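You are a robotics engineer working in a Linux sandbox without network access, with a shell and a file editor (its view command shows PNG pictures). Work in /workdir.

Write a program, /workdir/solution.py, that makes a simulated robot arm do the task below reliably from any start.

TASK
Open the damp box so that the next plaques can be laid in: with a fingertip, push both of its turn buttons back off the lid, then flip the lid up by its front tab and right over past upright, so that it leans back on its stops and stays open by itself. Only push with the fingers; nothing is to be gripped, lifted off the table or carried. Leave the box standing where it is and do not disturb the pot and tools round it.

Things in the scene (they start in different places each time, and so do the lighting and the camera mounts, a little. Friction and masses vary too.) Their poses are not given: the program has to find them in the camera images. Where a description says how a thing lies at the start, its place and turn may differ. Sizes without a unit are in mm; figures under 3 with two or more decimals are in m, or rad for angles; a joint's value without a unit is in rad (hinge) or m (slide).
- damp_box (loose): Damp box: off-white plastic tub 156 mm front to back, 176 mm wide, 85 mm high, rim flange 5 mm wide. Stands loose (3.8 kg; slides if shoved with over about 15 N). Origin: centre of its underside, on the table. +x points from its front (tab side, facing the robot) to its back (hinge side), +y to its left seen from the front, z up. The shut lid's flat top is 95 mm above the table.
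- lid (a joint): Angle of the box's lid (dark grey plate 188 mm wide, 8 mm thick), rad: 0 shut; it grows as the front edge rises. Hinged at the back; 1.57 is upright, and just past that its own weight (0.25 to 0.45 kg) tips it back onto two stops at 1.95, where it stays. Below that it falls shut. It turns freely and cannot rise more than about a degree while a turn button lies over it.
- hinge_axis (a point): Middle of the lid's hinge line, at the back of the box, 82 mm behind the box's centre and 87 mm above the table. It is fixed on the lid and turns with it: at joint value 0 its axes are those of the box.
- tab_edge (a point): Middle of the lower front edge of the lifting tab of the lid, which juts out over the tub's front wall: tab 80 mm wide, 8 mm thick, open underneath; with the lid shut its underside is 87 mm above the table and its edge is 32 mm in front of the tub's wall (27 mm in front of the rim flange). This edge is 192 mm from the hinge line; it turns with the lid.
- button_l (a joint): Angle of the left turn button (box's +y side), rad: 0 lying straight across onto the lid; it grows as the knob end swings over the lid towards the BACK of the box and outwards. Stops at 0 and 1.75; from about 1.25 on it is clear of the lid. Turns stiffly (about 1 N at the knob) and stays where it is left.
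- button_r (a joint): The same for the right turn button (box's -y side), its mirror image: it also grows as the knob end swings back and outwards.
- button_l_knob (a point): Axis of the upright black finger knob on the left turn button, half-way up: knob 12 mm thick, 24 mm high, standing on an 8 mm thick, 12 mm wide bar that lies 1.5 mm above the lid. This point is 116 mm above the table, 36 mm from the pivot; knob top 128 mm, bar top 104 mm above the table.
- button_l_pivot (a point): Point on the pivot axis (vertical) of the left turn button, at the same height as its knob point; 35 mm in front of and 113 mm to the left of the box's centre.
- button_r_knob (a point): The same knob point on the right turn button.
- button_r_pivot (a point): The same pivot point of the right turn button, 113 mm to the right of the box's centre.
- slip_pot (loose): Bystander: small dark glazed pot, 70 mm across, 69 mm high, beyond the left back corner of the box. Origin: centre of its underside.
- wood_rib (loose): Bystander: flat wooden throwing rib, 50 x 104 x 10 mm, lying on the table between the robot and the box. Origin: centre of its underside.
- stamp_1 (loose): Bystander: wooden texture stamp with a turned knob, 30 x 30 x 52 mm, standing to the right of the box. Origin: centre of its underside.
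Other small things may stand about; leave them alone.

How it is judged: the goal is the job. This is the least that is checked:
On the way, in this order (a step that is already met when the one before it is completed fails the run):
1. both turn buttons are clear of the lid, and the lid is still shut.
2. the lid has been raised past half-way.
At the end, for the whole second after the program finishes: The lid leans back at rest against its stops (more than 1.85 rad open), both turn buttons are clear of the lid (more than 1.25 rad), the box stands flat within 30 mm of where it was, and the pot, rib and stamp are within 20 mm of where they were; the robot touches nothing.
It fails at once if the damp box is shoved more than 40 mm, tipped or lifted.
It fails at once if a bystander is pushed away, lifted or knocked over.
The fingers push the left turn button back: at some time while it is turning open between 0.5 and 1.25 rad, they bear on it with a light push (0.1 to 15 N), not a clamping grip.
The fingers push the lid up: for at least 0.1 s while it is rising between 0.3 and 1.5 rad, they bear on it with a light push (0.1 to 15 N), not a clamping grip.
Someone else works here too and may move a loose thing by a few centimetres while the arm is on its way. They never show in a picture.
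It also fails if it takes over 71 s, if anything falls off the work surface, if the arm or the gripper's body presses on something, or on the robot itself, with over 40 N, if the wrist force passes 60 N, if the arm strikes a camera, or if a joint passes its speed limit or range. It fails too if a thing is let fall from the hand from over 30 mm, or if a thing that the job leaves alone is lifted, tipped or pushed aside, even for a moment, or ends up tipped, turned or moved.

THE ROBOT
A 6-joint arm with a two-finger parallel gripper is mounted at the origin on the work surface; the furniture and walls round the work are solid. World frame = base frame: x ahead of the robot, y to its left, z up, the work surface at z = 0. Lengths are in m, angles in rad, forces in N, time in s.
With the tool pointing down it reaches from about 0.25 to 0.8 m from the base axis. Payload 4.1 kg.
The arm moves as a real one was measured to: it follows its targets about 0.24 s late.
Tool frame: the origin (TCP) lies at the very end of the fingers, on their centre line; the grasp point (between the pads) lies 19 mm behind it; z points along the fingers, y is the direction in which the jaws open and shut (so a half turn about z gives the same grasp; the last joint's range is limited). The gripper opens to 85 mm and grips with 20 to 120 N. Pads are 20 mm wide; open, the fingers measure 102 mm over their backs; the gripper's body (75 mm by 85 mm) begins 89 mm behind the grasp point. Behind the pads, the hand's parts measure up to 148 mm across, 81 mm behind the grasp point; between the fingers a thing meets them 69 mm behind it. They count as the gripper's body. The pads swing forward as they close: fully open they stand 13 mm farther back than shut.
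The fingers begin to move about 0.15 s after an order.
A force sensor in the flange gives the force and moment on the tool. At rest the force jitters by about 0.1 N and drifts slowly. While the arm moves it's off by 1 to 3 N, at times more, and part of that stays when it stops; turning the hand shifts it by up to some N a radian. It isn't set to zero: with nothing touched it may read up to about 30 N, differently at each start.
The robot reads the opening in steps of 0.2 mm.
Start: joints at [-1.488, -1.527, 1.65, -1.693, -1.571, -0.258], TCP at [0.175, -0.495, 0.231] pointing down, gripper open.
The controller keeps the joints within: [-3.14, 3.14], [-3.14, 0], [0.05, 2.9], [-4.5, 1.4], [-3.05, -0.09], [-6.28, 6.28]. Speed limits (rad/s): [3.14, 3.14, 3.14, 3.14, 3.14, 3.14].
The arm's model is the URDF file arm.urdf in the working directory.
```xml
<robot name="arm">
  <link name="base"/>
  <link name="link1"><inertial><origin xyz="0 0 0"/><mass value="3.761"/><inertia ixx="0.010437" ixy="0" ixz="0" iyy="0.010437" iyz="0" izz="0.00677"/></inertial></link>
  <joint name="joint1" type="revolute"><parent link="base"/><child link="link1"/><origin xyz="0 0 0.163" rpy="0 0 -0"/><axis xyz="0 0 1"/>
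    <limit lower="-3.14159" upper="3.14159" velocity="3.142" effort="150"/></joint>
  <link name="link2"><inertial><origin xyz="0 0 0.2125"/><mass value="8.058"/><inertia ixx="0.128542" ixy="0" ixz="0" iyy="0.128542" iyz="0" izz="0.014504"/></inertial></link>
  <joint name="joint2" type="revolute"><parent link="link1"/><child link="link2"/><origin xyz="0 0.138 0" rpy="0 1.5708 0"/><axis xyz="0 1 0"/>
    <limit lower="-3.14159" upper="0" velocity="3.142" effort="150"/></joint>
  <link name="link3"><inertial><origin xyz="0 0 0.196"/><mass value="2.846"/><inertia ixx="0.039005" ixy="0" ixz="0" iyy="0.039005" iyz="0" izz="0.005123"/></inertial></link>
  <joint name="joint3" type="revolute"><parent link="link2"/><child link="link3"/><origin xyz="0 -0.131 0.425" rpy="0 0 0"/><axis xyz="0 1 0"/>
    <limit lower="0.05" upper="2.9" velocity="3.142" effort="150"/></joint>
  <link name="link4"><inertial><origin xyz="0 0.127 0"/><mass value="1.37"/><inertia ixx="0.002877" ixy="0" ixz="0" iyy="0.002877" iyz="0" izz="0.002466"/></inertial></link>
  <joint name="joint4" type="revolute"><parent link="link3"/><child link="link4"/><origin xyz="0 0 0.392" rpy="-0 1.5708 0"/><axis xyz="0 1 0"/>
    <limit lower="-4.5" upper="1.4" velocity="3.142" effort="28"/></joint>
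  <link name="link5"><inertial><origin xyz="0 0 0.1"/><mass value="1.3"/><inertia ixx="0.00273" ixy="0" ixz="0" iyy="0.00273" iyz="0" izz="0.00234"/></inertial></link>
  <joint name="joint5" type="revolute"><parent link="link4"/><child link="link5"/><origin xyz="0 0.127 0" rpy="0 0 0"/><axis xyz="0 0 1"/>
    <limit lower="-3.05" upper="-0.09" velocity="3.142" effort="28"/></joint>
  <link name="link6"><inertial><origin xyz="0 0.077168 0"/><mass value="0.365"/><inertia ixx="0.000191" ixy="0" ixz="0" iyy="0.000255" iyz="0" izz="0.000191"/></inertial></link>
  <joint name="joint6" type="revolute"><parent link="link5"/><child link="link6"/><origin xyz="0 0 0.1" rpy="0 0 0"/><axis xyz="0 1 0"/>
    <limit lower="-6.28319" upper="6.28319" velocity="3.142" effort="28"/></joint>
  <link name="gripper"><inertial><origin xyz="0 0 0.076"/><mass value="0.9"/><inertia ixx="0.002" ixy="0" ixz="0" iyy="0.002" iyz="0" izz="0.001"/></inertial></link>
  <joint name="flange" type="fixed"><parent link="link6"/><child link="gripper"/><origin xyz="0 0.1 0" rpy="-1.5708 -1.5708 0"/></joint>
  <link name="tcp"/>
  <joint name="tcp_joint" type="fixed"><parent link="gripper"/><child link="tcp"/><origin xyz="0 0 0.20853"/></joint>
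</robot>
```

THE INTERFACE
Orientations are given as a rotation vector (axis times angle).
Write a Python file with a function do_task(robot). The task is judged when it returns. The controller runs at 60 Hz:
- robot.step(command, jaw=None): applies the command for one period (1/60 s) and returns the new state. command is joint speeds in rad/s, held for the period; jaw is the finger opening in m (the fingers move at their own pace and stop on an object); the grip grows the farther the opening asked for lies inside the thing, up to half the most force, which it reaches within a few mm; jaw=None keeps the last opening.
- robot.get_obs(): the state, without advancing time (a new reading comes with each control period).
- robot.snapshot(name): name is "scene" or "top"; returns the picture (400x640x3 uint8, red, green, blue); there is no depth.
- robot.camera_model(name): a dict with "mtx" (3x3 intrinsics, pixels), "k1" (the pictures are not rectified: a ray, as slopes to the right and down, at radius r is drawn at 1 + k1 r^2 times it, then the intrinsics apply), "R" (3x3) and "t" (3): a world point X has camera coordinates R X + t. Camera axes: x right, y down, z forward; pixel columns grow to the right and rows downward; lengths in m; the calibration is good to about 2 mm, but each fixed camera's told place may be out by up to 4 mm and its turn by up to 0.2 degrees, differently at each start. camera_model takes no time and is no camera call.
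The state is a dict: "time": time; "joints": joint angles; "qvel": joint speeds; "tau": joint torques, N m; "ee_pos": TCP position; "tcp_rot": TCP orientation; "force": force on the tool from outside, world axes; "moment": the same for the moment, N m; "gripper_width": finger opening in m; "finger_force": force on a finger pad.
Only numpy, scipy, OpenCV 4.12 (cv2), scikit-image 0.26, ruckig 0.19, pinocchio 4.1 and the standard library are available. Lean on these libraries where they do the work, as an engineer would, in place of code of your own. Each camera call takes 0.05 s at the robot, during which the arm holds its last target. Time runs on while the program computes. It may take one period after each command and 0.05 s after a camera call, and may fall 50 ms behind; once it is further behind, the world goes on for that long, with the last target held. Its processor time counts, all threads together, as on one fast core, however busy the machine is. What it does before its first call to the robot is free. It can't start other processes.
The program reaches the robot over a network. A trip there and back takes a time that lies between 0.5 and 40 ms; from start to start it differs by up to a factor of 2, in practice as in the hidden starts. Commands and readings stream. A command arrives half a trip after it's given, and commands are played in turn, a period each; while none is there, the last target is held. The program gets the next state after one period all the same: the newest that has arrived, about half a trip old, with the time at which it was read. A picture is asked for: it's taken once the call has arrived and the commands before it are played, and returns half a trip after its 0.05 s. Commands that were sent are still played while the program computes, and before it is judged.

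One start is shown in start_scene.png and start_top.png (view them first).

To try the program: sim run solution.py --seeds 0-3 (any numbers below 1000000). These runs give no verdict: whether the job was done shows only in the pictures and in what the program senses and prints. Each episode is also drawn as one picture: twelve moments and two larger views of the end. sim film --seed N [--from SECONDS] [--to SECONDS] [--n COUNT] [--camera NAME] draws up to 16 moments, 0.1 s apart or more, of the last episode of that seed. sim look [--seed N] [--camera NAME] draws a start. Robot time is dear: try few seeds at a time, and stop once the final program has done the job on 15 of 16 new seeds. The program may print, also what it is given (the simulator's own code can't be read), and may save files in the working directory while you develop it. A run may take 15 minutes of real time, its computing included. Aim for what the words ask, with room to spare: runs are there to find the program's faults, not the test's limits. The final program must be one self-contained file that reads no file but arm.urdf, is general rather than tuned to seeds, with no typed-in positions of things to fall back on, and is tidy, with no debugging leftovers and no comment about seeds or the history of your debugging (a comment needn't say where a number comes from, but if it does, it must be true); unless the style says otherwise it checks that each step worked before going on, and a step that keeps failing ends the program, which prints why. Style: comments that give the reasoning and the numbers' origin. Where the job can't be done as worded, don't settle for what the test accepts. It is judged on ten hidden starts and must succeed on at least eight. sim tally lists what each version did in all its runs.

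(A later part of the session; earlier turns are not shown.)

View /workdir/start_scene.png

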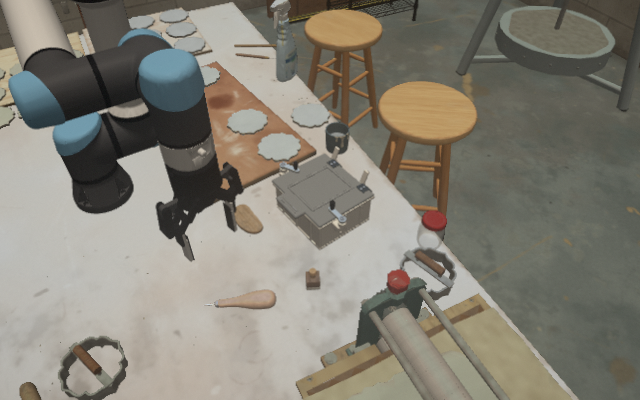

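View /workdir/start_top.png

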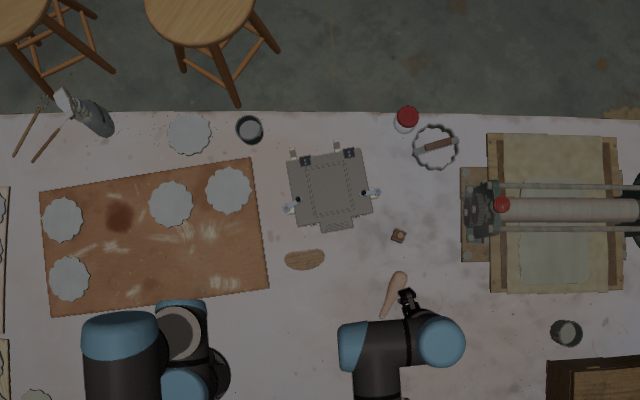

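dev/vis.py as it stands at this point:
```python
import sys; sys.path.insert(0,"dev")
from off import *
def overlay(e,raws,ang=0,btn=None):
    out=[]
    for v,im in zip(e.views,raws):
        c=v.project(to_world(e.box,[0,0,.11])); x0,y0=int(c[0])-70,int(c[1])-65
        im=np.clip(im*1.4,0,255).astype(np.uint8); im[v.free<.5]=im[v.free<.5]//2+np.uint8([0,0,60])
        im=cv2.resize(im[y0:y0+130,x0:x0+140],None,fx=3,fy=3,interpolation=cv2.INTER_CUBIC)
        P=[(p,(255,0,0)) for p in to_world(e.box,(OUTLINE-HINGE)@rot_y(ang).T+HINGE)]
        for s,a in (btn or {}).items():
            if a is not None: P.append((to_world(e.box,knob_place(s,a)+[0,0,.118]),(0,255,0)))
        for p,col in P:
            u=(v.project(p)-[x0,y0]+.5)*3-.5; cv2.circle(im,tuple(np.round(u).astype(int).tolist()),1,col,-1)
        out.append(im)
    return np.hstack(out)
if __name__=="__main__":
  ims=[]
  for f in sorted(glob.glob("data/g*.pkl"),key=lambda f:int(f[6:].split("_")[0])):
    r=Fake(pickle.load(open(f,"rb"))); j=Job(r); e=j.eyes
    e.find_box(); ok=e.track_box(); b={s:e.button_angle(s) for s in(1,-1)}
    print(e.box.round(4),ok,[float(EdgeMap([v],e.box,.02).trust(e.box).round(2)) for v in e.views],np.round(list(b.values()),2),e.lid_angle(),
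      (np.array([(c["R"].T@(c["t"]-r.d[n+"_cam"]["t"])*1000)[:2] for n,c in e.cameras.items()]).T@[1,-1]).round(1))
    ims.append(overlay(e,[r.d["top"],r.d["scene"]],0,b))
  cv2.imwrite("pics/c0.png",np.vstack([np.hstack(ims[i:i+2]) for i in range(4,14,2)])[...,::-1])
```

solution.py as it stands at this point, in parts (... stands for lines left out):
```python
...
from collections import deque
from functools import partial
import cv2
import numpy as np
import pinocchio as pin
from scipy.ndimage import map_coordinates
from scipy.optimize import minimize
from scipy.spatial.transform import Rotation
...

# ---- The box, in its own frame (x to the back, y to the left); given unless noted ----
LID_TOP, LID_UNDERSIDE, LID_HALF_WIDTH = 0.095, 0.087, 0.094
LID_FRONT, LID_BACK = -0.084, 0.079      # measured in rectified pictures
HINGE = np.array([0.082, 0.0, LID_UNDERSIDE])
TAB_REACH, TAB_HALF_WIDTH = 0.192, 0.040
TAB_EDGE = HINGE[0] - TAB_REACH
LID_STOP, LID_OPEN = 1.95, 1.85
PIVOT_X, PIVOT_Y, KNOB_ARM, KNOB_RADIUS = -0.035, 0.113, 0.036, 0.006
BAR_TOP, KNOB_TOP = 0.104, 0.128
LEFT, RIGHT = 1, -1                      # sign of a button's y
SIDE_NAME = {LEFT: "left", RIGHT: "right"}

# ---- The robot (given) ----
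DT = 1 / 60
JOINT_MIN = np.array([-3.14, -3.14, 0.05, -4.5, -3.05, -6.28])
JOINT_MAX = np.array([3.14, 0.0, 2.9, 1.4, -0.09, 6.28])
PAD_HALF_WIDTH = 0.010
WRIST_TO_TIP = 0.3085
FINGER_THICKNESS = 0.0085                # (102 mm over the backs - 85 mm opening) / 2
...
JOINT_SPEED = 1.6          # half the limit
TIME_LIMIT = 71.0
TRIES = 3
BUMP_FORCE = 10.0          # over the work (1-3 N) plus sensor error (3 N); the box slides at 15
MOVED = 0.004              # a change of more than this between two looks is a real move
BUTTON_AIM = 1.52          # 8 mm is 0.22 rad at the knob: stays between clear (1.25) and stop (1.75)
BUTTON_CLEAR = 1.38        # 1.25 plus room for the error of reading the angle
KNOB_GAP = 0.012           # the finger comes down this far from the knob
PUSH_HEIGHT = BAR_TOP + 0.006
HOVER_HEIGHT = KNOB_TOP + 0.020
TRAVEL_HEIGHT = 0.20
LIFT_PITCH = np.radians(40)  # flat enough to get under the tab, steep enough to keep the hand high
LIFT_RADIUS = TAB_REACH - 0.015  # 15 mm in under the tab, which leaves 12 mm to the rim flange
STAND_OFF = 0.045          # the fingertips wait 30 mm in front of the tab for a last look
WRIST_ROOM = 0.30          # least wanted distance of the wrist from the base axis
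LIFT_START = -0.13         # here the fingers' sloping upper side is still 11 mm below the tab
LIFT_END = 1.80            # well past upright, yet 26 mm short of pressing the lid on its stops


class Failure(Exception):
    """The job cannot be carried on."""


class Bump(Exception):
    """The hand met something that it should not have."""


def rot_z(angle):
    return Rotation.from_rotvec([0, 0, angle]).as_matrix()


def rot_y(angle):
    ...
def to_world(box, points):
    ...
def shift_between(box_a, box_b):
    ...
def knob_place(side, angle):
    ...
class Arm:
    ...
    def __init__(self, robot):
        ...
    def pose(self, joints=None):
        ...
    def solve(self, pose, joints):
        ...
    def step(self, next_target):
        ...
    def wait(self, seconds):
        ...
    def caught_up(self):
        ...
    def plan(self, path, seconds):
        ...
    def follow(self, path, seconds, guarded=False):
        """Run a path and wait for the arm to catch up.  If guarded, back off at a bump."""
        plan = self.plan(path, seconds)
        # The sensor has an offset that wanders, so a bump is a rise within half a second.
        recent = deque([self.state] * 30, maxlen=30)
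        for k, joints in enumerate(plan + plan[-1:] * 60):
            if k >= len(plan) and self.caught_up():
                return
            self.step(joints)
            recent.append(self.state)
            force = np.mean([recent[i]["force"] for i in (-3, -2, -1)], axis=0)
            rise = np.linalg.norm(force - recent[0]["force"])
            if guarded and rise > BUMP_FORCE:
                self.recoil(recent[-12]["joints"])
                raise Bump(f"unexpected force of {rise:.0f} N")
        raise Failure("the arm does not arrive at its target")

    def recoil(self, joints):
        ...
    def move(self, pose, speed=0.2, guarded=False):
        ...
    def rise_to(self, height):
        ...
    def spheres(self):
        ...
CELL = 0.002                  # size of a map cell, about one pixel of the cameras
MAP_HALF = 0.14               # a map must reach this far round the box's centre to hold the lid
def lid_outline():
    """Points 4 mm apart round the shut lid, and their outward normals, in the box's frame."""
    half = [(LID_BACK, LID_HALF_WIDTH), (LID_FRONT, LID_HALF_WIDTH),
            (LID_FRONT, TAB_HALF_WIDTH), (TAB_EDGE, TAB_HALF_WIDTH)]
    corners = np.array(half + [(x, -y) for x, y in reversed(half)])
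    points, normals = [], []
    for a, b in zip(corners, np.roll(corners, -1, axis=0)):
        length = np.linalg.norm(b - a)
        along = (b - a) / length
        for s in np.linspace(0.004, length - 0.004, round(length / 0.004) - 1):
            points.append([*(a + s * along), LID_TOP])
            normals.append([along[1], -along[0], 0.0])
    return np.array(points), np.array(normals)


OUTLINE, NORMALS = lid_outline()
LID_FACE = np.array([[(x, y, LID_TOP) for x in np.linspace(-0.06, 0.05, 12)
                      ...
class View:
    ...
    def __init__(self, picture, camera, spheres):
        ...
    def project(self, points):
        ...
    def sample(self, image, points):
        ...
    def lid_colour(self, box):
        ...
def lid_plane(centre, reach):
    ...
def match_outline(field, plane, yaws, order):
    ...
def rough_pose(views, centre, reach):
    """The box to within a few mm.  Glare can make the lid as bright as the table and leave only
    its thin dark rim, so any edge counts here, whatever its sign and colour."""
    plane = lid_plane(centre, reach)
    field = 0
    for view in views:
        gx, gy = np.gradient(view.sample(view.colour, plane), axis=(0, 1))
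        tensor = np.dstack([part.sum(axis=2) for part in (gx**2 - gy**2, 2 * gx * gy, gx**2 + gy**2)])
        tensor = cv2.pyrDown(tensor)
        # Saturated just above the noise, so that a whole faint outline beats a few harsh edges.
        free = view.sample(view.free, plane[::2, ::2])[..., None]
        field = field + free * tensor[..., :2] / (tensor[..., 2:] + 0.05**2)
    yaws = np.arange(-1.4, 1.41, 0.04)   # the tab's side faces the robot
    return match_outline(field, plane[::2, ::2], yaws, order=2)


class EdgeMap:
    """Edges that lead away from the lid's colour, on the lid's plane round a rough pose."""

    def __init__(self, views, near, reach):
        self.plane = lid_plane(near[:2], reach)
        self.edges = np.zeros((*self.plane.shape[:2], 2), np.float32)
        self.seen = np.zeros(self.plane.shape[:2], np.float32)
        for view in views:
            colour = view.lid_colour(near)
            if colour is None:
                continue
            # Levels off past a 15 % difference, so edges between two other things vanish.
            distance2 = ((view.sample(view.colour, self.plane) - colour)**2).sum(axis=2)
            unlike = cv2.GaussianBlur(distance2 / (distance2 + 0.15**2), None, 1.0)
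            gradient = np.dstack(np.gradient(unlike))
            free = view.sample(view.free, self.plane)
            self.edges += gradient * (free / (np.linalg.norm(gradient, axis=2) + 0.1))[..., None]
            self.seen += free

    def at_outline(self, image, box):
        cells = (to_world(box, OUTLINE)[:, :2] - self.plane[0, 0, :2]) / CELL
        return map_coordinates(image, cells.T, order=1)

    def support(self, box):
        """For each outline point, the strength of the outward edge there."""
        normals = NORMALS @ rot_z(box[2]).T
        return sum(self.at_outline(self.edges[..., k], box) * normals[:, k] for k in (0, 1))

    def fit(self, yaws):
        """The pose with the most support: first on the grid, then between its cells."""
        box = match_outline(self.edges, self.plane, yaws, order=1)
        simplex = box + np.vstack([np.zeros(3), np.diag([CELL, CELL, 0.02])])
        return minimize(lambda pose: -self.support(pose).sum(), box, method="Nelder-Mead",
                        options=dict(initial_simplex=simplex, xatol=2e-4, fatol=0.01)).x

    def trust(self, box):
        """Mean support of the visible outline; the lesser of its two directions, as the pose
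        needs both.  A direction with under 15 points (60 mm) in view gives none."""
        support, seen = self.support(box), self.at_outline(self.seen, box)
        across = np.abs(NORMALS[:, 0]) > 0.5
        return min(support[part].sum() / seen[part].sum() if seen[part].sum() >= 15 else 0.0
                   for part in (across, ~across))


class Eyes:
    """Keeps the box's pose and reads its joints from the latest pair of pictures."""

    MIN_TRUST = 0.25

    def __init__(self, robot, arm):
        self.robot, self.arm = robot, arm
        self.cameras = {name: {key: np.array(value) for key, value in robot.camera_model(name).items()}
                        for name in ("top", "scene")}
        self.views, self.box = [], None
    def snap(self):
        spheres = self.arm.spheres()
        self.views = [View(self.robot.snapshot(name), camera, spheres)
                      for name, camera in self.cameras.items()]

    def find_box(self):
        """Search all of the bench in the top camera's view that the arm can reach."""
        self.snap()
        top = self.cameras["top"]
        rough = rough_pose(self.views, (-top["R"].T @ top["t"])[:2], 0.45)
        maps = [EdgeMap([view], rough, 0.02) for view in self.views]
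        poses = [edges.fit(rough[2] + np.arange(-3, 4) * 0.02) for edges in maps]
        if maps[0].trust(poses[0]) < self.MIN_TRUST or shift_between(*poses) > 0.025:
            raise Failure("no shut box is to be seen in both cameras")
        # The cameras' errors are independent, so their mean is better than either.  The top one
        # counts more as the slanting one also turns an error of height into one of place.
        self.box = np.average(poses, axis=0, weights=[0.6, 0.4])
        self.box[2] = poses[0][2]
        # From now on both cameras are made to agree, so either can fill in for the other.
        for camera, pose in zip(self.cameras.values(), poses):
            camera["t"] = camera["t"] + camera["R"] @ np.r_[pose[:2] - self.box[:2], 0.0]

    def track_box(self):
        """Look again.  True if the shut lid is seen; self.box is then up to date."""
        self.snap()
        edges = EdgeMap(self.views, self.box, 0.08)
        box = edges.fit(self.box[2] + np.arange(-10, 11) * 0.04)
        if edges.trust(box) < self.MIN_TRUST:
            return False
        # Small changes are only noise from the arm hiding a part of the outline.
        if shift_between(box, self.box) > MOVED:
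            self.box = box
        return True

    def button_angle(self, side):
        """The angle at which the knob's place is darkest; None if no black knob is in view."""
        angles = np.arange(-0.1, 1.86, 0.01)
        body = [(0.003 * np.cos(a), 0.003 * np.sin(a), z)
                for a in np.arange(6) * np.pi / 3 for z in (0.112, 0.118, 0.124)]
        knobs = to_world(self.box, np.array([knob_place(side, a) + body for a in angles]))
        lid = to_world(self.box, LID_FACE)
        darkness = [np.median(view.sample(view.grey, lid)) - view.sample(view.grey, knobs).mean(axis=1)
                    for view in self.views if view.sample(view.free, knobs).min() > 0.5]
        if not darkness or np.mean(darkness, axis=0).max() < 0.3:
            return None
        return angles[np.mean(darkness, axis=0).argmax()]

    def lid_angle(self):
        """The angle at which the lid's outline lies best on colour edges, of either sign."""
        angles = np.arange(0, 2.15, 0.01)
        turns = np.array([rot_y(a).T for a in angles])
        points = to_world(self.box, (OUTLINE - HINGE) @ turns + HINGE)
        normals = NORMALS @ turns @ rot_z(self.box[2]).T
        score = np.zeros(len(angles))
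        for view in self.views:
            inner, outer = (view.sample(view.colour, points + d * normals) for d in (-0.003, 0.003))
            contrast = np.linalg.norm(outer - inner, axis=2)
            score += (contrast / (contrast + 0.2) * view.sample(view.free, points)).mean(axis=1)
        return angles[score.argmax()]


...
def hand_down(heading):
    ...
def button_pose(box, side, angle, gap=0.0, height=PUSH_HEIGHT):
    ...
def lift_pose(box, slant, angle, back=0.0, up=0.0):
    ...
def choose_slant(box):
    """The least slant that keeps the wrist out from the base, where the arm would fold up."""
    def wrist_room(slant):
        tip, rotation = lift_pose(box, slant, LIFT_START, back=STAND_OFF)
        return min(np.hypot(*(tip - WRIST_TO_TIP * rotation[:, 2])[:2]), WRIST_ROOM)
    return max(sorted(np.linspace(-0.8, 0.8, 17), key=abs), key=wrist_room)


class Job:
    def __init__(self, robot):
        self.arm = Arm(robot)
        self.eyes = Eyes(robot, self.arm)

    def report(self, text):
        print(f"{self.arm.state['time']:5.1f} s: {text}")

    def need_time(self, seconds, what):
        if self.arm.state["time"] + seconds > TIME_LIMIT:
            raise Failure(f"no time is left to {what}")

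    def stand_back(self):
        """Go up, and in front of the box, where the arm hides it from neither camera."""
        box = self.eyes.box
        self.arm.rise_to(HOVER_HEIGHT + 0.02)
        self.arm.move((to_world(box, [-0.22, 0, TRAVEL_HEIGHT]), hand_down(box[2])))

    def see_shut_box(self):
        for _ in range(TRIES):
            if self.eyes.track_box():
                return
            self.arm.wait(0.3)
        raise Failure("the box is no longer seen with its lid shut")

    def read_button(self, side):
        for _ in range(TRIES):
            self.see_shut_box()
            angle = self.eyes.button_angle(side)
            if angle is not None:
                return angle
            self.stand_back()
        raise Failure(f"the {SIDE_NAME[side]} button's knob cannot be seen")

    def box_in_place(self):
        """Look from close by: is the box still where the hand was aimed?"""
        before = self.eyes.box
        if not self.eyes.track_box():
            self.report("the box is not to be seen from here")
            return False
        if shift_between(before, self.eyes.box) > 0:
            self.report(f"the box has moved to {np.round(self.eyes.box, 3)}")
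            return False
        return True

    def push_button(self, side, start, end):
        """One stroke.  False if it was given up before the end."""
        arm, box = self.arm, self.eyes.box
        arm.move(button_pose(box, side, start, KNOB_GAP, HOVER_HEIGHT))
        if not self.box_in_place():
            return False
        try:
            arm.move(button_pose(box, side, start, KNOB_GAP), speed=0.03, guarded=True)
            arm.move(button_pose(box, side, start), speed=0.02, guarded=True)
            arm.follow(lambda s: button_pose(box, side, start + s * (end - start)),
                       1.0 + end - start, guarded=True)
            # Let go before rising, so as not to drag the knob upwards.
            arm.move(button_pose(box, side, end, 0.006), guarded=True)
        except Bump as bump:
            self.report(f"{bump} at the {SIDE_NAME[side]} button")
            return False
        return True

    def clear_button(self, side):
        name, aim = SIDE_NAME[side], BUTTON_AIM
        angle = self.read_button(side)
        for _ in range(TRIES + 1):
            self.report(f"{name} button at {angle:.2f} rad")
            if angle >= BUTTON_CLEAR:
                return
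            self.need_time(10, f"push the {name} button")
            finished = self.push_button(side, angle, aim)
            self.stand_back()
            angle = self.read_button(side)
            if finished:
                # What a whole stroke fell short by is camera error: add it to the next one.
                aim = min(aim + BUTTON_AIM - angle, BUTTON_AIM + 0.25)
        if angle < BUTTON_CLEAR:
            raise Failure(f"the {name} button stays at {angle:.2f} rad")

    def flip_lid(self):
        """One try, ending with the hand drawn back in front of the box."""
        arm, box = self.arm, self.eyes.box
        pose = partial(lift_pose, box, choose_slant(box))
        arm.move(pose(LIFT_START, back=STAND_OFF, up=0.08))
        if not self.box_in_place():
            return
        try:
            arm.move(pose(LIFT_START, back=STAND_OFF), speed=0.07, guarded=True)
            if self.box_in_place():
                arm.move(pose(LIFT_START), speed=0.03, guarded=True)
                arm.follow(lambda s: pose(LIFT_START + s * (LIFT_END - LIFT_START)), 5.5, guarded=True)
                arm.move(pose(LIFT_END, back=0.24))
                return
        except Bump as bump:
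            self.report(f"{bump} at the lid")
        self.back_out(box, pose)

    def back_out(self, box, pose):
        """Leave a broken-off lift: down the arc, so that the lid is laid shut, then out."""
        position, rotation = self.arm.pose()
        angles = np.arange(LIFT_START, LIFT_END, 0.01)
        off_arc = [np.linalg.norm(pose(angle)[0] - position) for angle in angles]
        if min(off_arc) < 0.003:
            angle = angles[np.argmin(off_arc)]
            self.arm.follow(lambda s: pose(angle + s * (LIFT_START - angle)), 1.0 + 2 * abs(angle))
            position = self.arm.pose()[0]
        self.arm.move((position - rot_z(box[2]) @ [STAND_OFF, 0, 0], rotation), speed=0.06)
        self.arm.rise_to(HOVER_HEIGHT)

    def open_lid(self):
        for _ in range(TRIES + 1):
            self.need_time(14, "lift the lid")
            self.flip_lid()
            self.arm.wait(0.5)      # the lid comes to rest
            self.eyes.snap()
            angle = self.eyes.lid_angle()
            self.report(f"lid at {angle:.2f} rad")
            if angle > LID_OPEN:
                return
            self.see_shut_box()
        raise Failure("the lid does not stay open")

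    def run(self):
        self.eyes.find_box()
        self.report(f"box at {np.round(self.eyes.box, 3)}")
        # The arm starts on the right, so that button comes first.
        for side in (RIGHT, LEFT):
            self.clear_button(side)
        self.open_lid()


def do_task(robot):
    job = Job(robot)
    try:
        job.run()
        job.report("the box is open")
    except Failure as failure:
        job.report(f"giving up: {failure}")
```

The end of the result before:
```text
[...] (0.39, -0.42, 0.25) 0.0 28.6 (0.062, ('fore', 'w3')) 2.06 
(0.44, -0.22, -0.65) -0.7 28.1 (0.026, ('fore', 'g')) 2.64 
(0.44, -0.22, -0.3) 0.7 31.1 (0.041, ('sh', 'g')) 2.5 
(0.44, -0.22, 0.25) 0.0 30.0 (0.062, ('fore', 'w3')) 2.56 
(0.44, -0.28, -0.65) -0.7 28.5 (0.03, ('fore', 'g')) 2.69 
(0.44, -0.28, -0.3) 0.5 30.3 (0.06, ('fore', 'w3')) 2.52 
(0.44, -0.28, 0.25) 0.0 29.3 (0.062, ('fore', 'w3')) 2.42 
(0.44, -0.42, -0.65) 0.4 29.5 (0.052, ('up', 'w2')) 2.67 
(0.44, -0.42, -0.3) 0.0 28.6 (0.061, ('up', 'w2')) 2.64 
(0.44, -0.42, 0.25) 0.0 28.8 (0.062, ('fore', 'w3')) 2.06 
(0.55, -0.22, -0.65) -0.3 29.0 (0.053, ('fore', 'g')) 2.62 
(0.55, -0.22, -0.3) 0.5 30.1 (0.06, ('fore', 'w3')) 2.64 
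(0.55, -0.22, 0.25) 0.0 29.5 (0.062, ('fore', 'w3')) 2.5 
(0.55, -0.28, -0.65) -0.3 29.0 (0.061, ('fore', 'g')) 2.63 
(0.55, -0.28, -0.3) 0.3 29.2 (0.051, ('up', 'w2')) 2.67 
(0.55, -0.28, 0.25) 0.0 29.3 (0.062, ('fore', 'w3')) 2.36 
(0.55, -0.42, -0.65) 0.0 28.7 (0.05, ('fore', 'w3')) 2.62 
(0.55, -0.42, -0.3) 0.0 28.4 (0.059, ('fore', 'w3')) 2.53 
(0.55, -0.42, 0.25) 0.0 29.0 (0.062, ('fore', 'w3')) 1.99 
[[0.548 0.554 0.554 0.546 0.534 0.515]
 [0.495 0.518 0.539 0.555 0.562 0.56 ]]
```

```bash
cd /workdir; python - <<'E'
s=open("solution.py").read()
def rep(a,b):
    global s
    assert s.count(a)==1,a
    s=s.replace(a,b)
rep("np.radians(40)","np.radians(45)")
rep("LIFT_START = -0.13         # here the fingers' sloping upper side is still 11 mm below the tab","LIFT_START = -0.14         # here the fingers' sloping upper side is still 11 mm below the tab")
rep("    return np.array(points), np.array(normals)","    # The lid's rim looks darker than its face, so in the pictures the face ends 1 mm early.\n    return np.array(points) - 0.001 * np.array(normals), np.array(normals)")
open("solution.py","w").write(s)
E
cat > dev/tail.py <<'E'

_do=do_task
def do_task(robot):
    import pickle,os
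    L=dict(st=[],snaps=[],cams={n:robot.camera_model(n) for n in("top","scene")})
    class W:
        get_obs=staticmethod(robot.get_obs); camera_model=staticmethod(robot.camera_model)
        def step(s,v,jaw=None):
            o=robot.step(v,jaw=jaw); L["st"].append(o); return o
        def snapshot(s,n):
            p=robot.snapshot(n); L["snaps"].append((n,p,robot.get_obs())); return p
    try: _do(W())
    finally:
        k=len([f for f in os.listdir("data") if f.startswith("r")]); fn="data/r%d_%d.pkl"%(k,int(L["snaps"][0][1].sum())%10000)
        pickle.dump(L,open(fn,"wb")); print(fn)
E
cat solution.py dev/tail.py > dev/logged.py; sim run dev/logged.py --seeds 0-1
```

```text
seed 0: ran (39.48 s, 1.27 s of it while the program computed)
  peaks (forces smoothed over 0.04 s; joint_speed as a share of its limit): {'wrist_N': 1.99, 'joint_speed': 0.47}
  printed:
      0.0 s: box at [ 0.551 -0.346  0.039]
      0.0 s: right button at 0.38 rad
     12.7 s: right button at 1.47 rad
     12.7 s: left button at 0.34 rad
     23.6 s: left button at 1.54 rad
     38.0 s: lid at 1.90 rad
     38.0 s: the box is open
    data/r0_3876.pkl
seed 1: ran (40.24 s, 1.28 s of it while the program computed)
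  peaks (forces smoothed over 0.04 s; joint_speed as a share of its limit): {'wrist_N': 2.03, 'joint_speed': 0.47}
  printed:
      0.0 s: box at [ 0.565 -0.248  0.19 ]
      0.0 s: right button at 0.13 rad
     13.1 s: right button at 1.40 rad
     13.1 s: left button at 0.09 rad
     24.2 s: left button at 1.60 rad
     38.8 s: lid at 1.90 rad
     38.8 s: the box is open
    data/r1_776.pkl
seed 0 drawn, picture: /workdir/pics/film_16_0.png
seed 1 drawn, picture: /workdir/pics/film_16_1.png
2 run
```

View /workdir/pics/film_16_0.png

```bash
cd /workdir; cat > dev/replay.py <<'E'
import sys; sys.path.insert(0,"dev")
from vis import *
def replay(f,show):
    L=pickle.load(open(f,"rb")); sn=L["snaps"]; d=dict(top_cam=L["cams"]["top"],scene_cam=L["cams"]["scene"],obs=sn[0][2]); r=Fake(d); j=Job(r); e=j.eyes; ims=[]
    for k in range(0,len(sn),2):
        d["top"],d["scene"]=sn[k][1],sn[k+1][1]; j.arm.state=sn[k][2]
        if k==0: e.find_box()
        old=e.box; ok=e.track_box(); m=EdgeMap(e.views,old,.08); b=m.fit(old[2]+np.arange(-10,11)*.04)
        bt={s:e.button_angle(s) for s in(1,-1)}; la=e.lid_angle()
        print("  t%.1f"%sn[k][2]["time"],ok,((b-old)*1000).round(1),"trust %.2f seen %.0f"%(m.trust(b),m.at_outline(m.seen,b).sum()),[None if v is None else round(float(v),2) for v in bt.values()],round(la,2))
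        ims.append(overlay(e,[d["top"],d["scene"]],la,bt))
    if show:
        ims+= [ims[0]*0]*(len(ims)%2)
        cv2.imwrite("pics/c0.png",np.vstack([np.hstack(ims[i:i+2]) for i in range(0,len(ims),2)])[...,::-1])
    F=np.array([s["force"] for s in L["st"]]); T=np.array([s["time"] for s in L["st"]]); Fs=(F[2:]+F[1:-1]+F[:-2])/3
    R=np.linalg.norm(Fs[27:]-F[:-29],axis=1); print("  rise per 2s",[round(float(R[i:i+120].max()),1) for i in range(0,len(R),120)], "width",L["st"][-1]["gripper_width"],max(s["finger_force"] for s in L["st"]))
for n in sys.argv[1:]:
    f=glob.glob(f"data/r{n}_*")[0]; print(f); replay(f,n==sys.argv[-1])
E
sed -i 's/x0,y0=int(c\[0\])-70,int(c\[1\])-65/x0,y0=int(c[0])-70,int(c[1])-85/' dev/vis.py; python dev/replay.py 0 1
```

View /workdir/pics/c0.png

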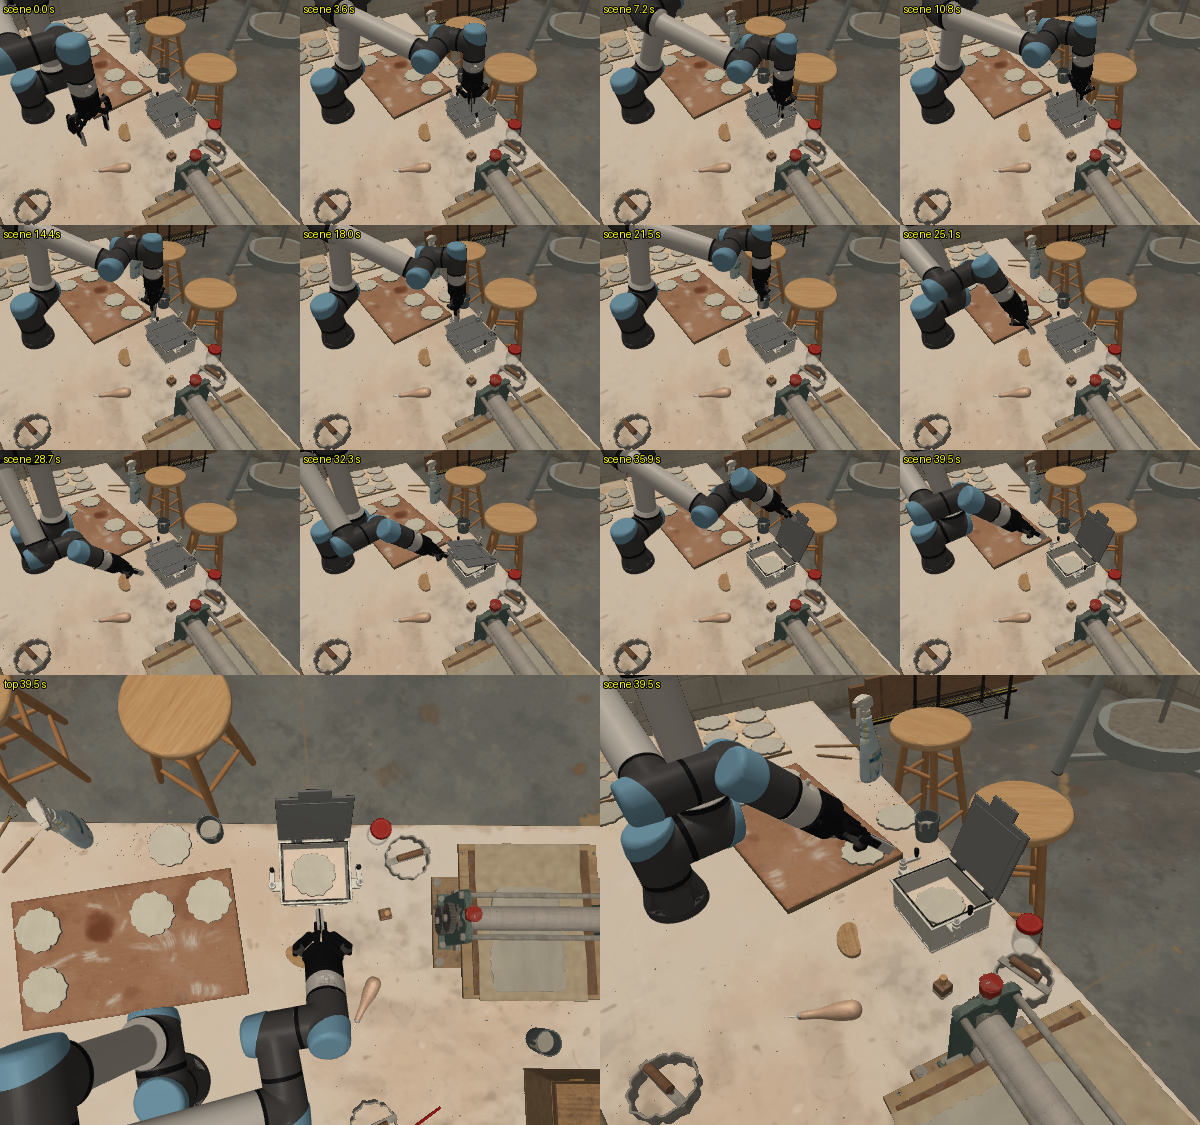

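```text
data/r0_3876.pkl
  t0.1 True [0.1 0.  4. ] trust 0.53 seen 362 [0.34, 0.38] 0.0
  t0.7 True [0.1 0.1 3.8] trust 0.53 seen 362 [0.34, 0.38] 0.0
  t3.1 True [0.2 0.6 7.2] trust 0.53 seen 202 [None, None] 0.0
  t12.8 True [0.1 0.1 3.3] trust 0.53 seen 362 [0.34, 1.47] 0.0
  t13.0 True [0.1 0.1 3.2] trust 0.53 seen 362 [0.34, 1.46] 0.0
  t14.6 True [0.1 0.1 3.3] trust 0.53 seen 271 [None, 1.47] 0.0
  t23.6 True [0.1 0.1 3. ] trust 0.53 seen 362 [1.54, 1.47] 0.0
  t26.6 True [0.2 0.1 2.4] trust 0.53 seen 358 [1.54, 1.47] 0.0
  t28.3 True [0.1 0.1 3.3] trust 0.53 seen 362 [1.54, 1.47] 0.0
  t38.1 False [ 6.2 16.2  5.7] trust 0.18 seen 349 [1.54, 1.47] 1.9
  rise per 2s [3.6, 1.3, 2.9, 2.9, 3.3, 4.3, 2.5, 2.9, 2.9, 2.0, 4.0, 3.4, 1.6, 1.8, 3.0, 2.2, 1.9, 2.6] width 0.0 0.8065340481698513
data/r1_776.pkl
  t0.1 True [ 0.1  0.  -2. ] trust 0.50 seen 362 [0.09, 0.13] 0.01
  t0.7 True [ 0.1  0.1 -2.1] trust 0.50 seen 362 [0.09, 0.13] 0.01
  t3.2 True [  1.   -0.3 -10.4] trust 0.54 seen 128 [None, None] 0.01
  t13.2 True [ 0.2  0.2 -1.3] trust 0.49 seen 350 [0.09, 1.4] 0.01
  t13.4 True [ 0.2  0.2 -1.3] trust 0.49 seen 350 [0.09, 1.38] 0.01
  t15.0 True [-0.1  0.2 -0.5] trust 0.49 seen 296 [None, 1.4] 0.01
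  t24.2 True [ 0.3  0.2 -0.9] trust 0.49 seen 350 [1.6, 1.4] 0.01
  t27.3 True [ 0.   0.2 -0.7] trust 0.50 seen 346 [1.6, 1.38] 0.01
  t29.1 True [ 0.   0.2 -0.9] trust 0.50 seen 362 [1.6, 1.38] 0.01
  t38.8 False [ 10.1 -14.7  -5. ] trust 0.14 seen 346 [1.6, 1.38] 1.9
  rise per 2s [2.6, 1.2, 4.0, 2.2, 2.0, 3.7, 3.5, 1.3, 2.7, 1.9, 4.7, 2.8, 2.7, 1.5, 2.5, 2.6, 1.8, 2.7, 0.5] width 0.0 0.8489730209112167
```

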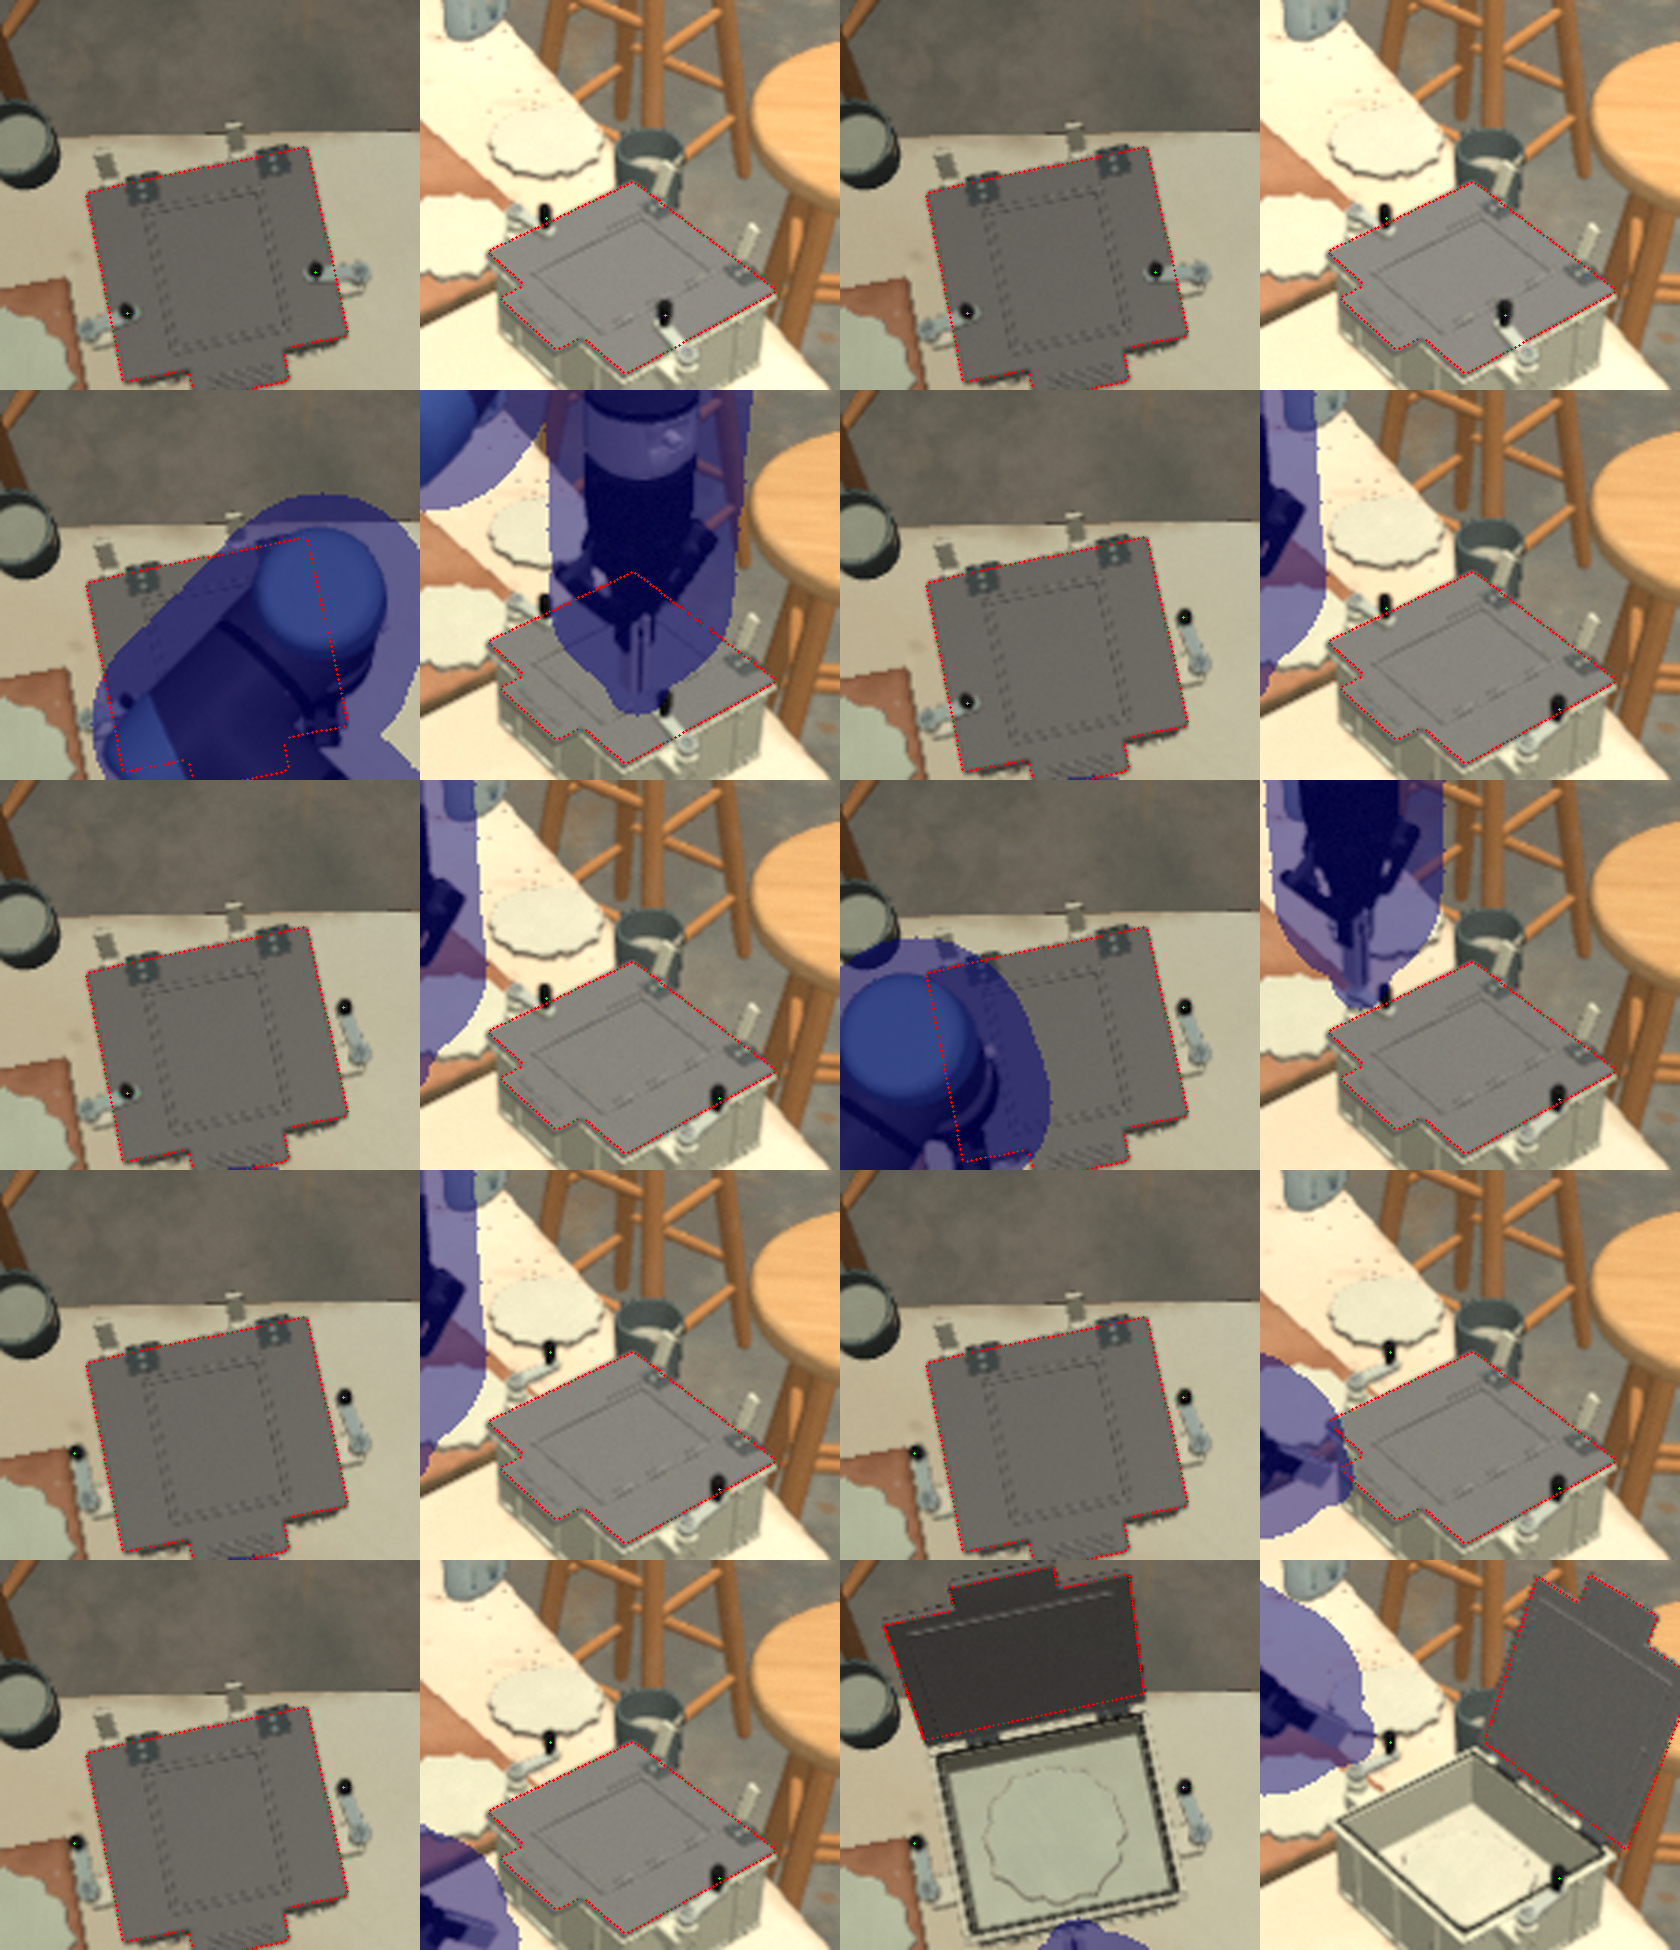

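```bash
cd /workdir; python - <<'E'
s=open("solution.py").read()
def rep(a,b):
    global s
    assert s.count(a)==1,a
    s=s.replace(a,b)
i=s.index("        # From now on both cameras"); j=s.index("    def button_angle")
s=s[:i]+'''        # From now on both cameras are made to agree, so either can fill in for the other.
        for camera, pose in zip(self.cameras.values(), poses):
            self.shift_camera(camera, self.box[:2] - pose[:2])

    @staticmethod
    def shift_camera(camera, offset):
        camera["t"] = camera["t"] - camera["R"] @ np.r_[offset, 0.0]

    def correct(self, offset):
        """Things really are this far (x, y) from where the cameras place them."""
        for camera in self.cameras.values():
            self.shift_camera(camera, offset)
        self.box = self.box + np.r_[offset, 0.0]

    def locate(self, near):
        """The box within 80 mm and 0.4 rad of a pose, or None if no shut lid is seen there."""
        edges = EdgeMap(self.views, near, 0.08)
        box = edges.fit(near[2] + np.arange(-10, 11) * 0.04)
        return box if edges.trust(box) >= self.MIN_TRUST else None

    def track_box(self):
        """Look again, with the arm out of the way.  False if no shut lid is to be found."""
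        self.snap()
        box = self.locate(self.box)
        if box is None:
            box = self.locate(rough_pose(self.views, self.box[:2], 0.15))
        if box is not None:
            self.box = box
        return box is not None

    def box_in_place(self):
        """Look with the hand close by.  It may hide half the lid, so the pose is only checked."""
        self.snap()
        box = self.locate(self.box)
        return box is not None and shift_between(box, self.box) < MOVED

'''+s[j:]
rep('''        points = to_world(self.box, (OUTLINE - HINGE) @ turns + HINGE)
''','''        # Of an open lid, both cameras see the underside.
        underside = OUTLINE - [0, 0, LID_TOP - LID_UNDERSIDE]
        points = to_world(self.box, (underside - HINGE) @ turns + HINGE)
''')
rep('''        spheres = self.arm.spheres()
        self.views = [View(self.robot.snapshot(name), camera, spheres)
                      for name, camera in self.cameras.items()]
''','''        spheres = self.arm.spheres()
        self.views = [View(self.robot.snapshot(name), camera, spheres)
                      for name, camera in self.cameras.items()]
''')
i=s.index("class Job:"); j=s.index("def do_task")
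s=s[:i]+'''class Job:
    def __init__(self, robot):
        self.robot = robot
        self.arm = Arm(robot)
        self.eyes = Eyes(robot, self.arm)

    def report(self, text):
        print(f"{self.robot.get_obs()['time']:5.1f} s: {text}")

    def need_time(self, seconds, what):
        if self.robot.get_obs()["time"] + seconds > TIME_LIMIT:
            raise Failure(f"no time is left to {what}")

    def stand_back(self):
        """Go up, and in front of the box, where the arm hides it from neither camera."""
        box = self.eyes.box
        self.arm.rise_to(HOVER_HEIGHT)
        self.arm.move((to_world(box, [-0.22, 0, TRAVEL_HEIGHT]), hand_down(box[2])))

    def see_shut_box(self):
        before = self.eyes.box
        if not any(self.eyes.track_box() for _ in range(TRIES)):
            raise Failure("the box is no longer seen with its lid shut")
        if shift_between(before, self.eyes.box) > MOVED:
            self.report(f"the box has moved to {np.round(self.eyes.box, 3)}")

    def check_aim(self):
        if not self.eyes.box_in_place():
            raise Setback("the box is not where the hand was aimed")

    def read_button(self, side):
        for _ in range(TRIES):
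            self.see_shut_box()
            angle = self.eyes.button_angle(side)
            if angle is not None:
                self.report(f"{SIDE_NAME[side]} button at {angle:.2f} rad")
                return angle
            self.stand_back()
        raise Failure(f"the {SIDE_NAME[side]} button's knob cannot be seen")

    def push_button(self, side, start):
        """One stroke, from the angle start to BUTTON_AIM."""
        arm = self.arm
        pose = partial(button_pose, self.eyes.box, side)
        arm.move(pose(start, KNOB_GAP, HOVER_HEIGHT))
        self.check_aim()
        arm.move(pose(start, KNOB_GAP), speed=0.03, guarded=True)
        self.check_aim()
        arm.move(pose(start), speed=0.02, guarded=True)
        sweep = BUTTON_AIM - start
        arm.follow(lambda s: pose(start + s * sweep), 1.0 + sweep, guarded=True)
        # Let go before rising, so as not to drag the knob upwards.
        arm.move(pose(BUTTON_AIM, gap=0.006), guarded=True)

    def learn_from_stroke(self, side, angle):
        """The knob stops where the finger stopped, and the arm is far truer than the cameras.
        So what a stroke falls short by is camera error along the knob's last direction."""
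        short = KNOB_ARM * np.sin(BUTTON_AIM - angle)
        if abs(short) < 0.010:      # more than that is a miss, not camera error
            heading = self.eyes.box[2] + side * BUTTON_AIM
            self.eyes.correct(short * np.array([np.cos(heading), np.sin(heading)]))

    def clear_button(self, side):
        name = SIDE_NAME[side]
        angle = self.read_button(side)
        for _ in range(TRIES):
            if angle >= BUTTON_CLEAR:
                return
            self.need_time(12, f"push the {name} button")
            try:
                self.push_button(side, angle)
                whole_stroke = True
            except Setback as setback:
                self.report(f"{name} button: {setback}")
                whole_stroke = False
            self.stand_back()
            angle = self.read_button(side)
            if whole_stroke:
                self.learn_from_stroke(side, angle)
        if angle < BUTTON_CLEAR:
            raise Failure(f"the {name} button stays at {angle:.2f} rad")

    def flip_lid(self, pose):
        """In under the tab, round the hinge until the lid tips over, and away to the front."""
        arm = self.arm
        arm.move(pose(LIFT_START, back=STAND_OFF, up=0.08))
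        self.check_aim()
        arm.move(pose(LIFT_START, back=STAND_OFF), speed=0.07, guarded=True)
        self.check_aim()
        arm.move(pose(LIFT_START), speed=0.03, guarded=True)
        arm.follow(lambda s: pose(LIFT_START + s * (LIFT_END - LIFT_START)), 5.5, guarded=True)
        arm.move(pose(LIFT_END, back=0.24))

    def back_out(self, pose):
        """Leave a broken-off lift: down the arc, so that the lid is laid shut, then out."""
        position, rotation = self.arm.pose()
        angles = np.arange(LIFT_START, LIFT_END, 0.01)
        off_arc = [np.linalg.norm(pose(angle)[0] - position) for angle in angles]
        if min(off_arc) < 0.003:
            angle = angles[np.argmin(off_arc)]
            self.arm.follow(lambda s: pose(angle + s * (LIFT_START - angle)), 1.0 + 2 * abs(angle))
            position = self.arm.pose()[0]
        if position[2] < LID_TOP:
            out = rot_z(self.eyes.box[2]) @ [-0.03, 0, 0]   # a little more than the tab juts out
            self.arm.move((position + out, rotation), speed=0.05)
        self.arm.rise_to(HOVER_HEIGHT)

    def open_lid(self):
        for _ in range(TRIES):
            self.need_time(16, "lift the lid")
            pose = partial(lift_pose, self.eyes.box, choose_slant(self.eyes.box))
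            try:
                self.flip_lid(pose)
            except Setback as setback:
                self.report(f"lid: {setback}")
                self.back_out(pose)
            else:
                # By now the lid has had over 2 s to come to rest.
                self.eyes.snap()
                angle = self.eyes.lid_angle()
                self.report(f"lid at {angle:.2f} rad")
                if angle > LID_OPEN:
                    return
            self.see_shut_box()
        raise Failure("the lid does not stay open")

    def run(self):
        self.eyes.find_box()
        self.report(f"box at {np.round(self.eyes.box, 3)}")
        # The arm starts on the right, so that button comes first.
        for side in (RIGHT, LEFT):
            self.clear_button(side)
        self.open_lid()


'''+s[j:]
rep('''class Bump(Exception):
    """The hand met something that it should not have."""''','''class Setback(Exception):
    """A try has to be broken off, but another may work."""''')
rep("raise Bump(","raise Setback(")
rep("TRIES = 3","TRIES = 4")
rep("LID_STOP, LID_OPEN = 1.95, 1.85","LID_OPEN = 1.85")
rep("    MIN_TRUST = 0.25\n","    MIN_TRUST = 0.25   # a shut lid was measured at 0.35 to 0.6, an open box at under 0.2\n")
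open("solution.py","w").write(s)
E
python - <<'E'
s=open("/workdir/dev/replay.py").read()
s=s.replace("old=e.box; ok=e.track_box();","old=e.box; ok=e.box_in_place();").replace("        ims.append(","        if np.hypot(*(b-old)[:2])>.004 and m.trust(b)>.3: e.box=b\n        ims.append(")
open("/workdir/dev/replay.py","w").write(s)
E
cat solution.py dev/tail.py > dev/logged.py; sim run dev/logged.py --seeds 9-13
```

```text
seed 9: ran (39.53 s, 1.49 s of it while the program computed)
  peaks (forces smoothed over 0.04 s; joint_speed as a share of its limit): {'wrist_N': 1.65, 'joint_speed': 0.47}
  printed:
      0.7 s: box at [ 0.505 -0.289  0.18 ]
      0.9 s: right button at 0.35 rad
     13.1 s: right button at 1.45 rad
     13.3 s: left button at 0.24 rad
     24.1 s: left button at 1.53 rad
     38.2 s: lid at 1.94 rad
     38.2 s: the box is open
    data/r3_7086.pkl
seed 10: ran (39.35 s, 1.48 s of it while the program computed)
  peaks (forces smoothed over 0.04 s; joint_speed as a share of its limit): {'wrist_N': 2.17, 'joint_speed': 0.47}
  printed:
      0.6 s: box at [ 0.456 -0.381 -0.11 ]
      0.8 s: right button at 0.06 rad
     12.8 s: right button at 1.40 rad
     13.0 s: left button at 0.21 rad
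     23.9 s: left button at 1.45 rad
     38.0 s: lid at 2.00 rad
     38.0 s: the box is open
    data/r2_5650.pkl
seed 11: ran (40.8 s, 1.47 s of it while the program computed)
  peaks (forces smoothed over 0.04 s; joint_speed as a share of its limit): {'wrist_N': 2.26, 'joint_speed': 0.47}
  printed:
      0.6 s: box at [ 0.494 -0.302 -0.444]
      0.8 s: right button at 0.38 rad
     13.1 s: right button at 1.57 rad
     13.3 s: left button at 0.06 rad
     24.4 s: left button at 1.43 rad
     39.4 s: lid at 1.95 rad
     39.4 s: the box is open
    data/r4_4366.pkl
seed 12: ran (39.93 s, 1.49 s of it while the program computed)
  peaks (forces smoothed over 0.04 s; joint_speed as a share of its limit): {'wrist_N': 2.04, 'joint_speed': 0.47}
  printed:
      0.7 s: box at [ 0.422 -0.347 -0.221]
      0.8 s: right button at 0.10 rad
     12.9 s: right button at 1.49 rad
     13.1 s: left button at 0.16 rad
     24.1 s: left button at 1.43 rad
     38.6 s: lid at 1.95 rad
     38.6 s: the box is open
    data/r5_9275.pkl
seed 13: ran (39.64 s, 1.4 s of it while the program computed)
  peaks (forces smoothed over 0.04 s; joint_speed as a share of its limit): {'wrist_N': 2.08, 'joint_speed': 0.47}
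  printed:
      0.6 s: box at [ 0.548 -0.28  -0.578]
      0.8 s: right button at 0.37 rad
     13.2 s: right button at 1.41 rad
     13.4 s: left button at 0.01 rad
     24.6 s: left button at 1.46 rad
     38.3 s: lid at 1.95 rad
     38.3 s: the box is open
    data/r6_874.pkl
seed 9 drawn, picture: /workdir/pics/film_21_9.png
seed 10 drawn, picture: /workdir/pics/film_21_10.png
seed 11 drawn, picture: /workdir/pics/film_21_11.png
seed 12 drawn, picture: /workdir/pics/film_21_12.png
seed 13 drawn, picture: /workdir/pics/film_21_13.png
5 run
```

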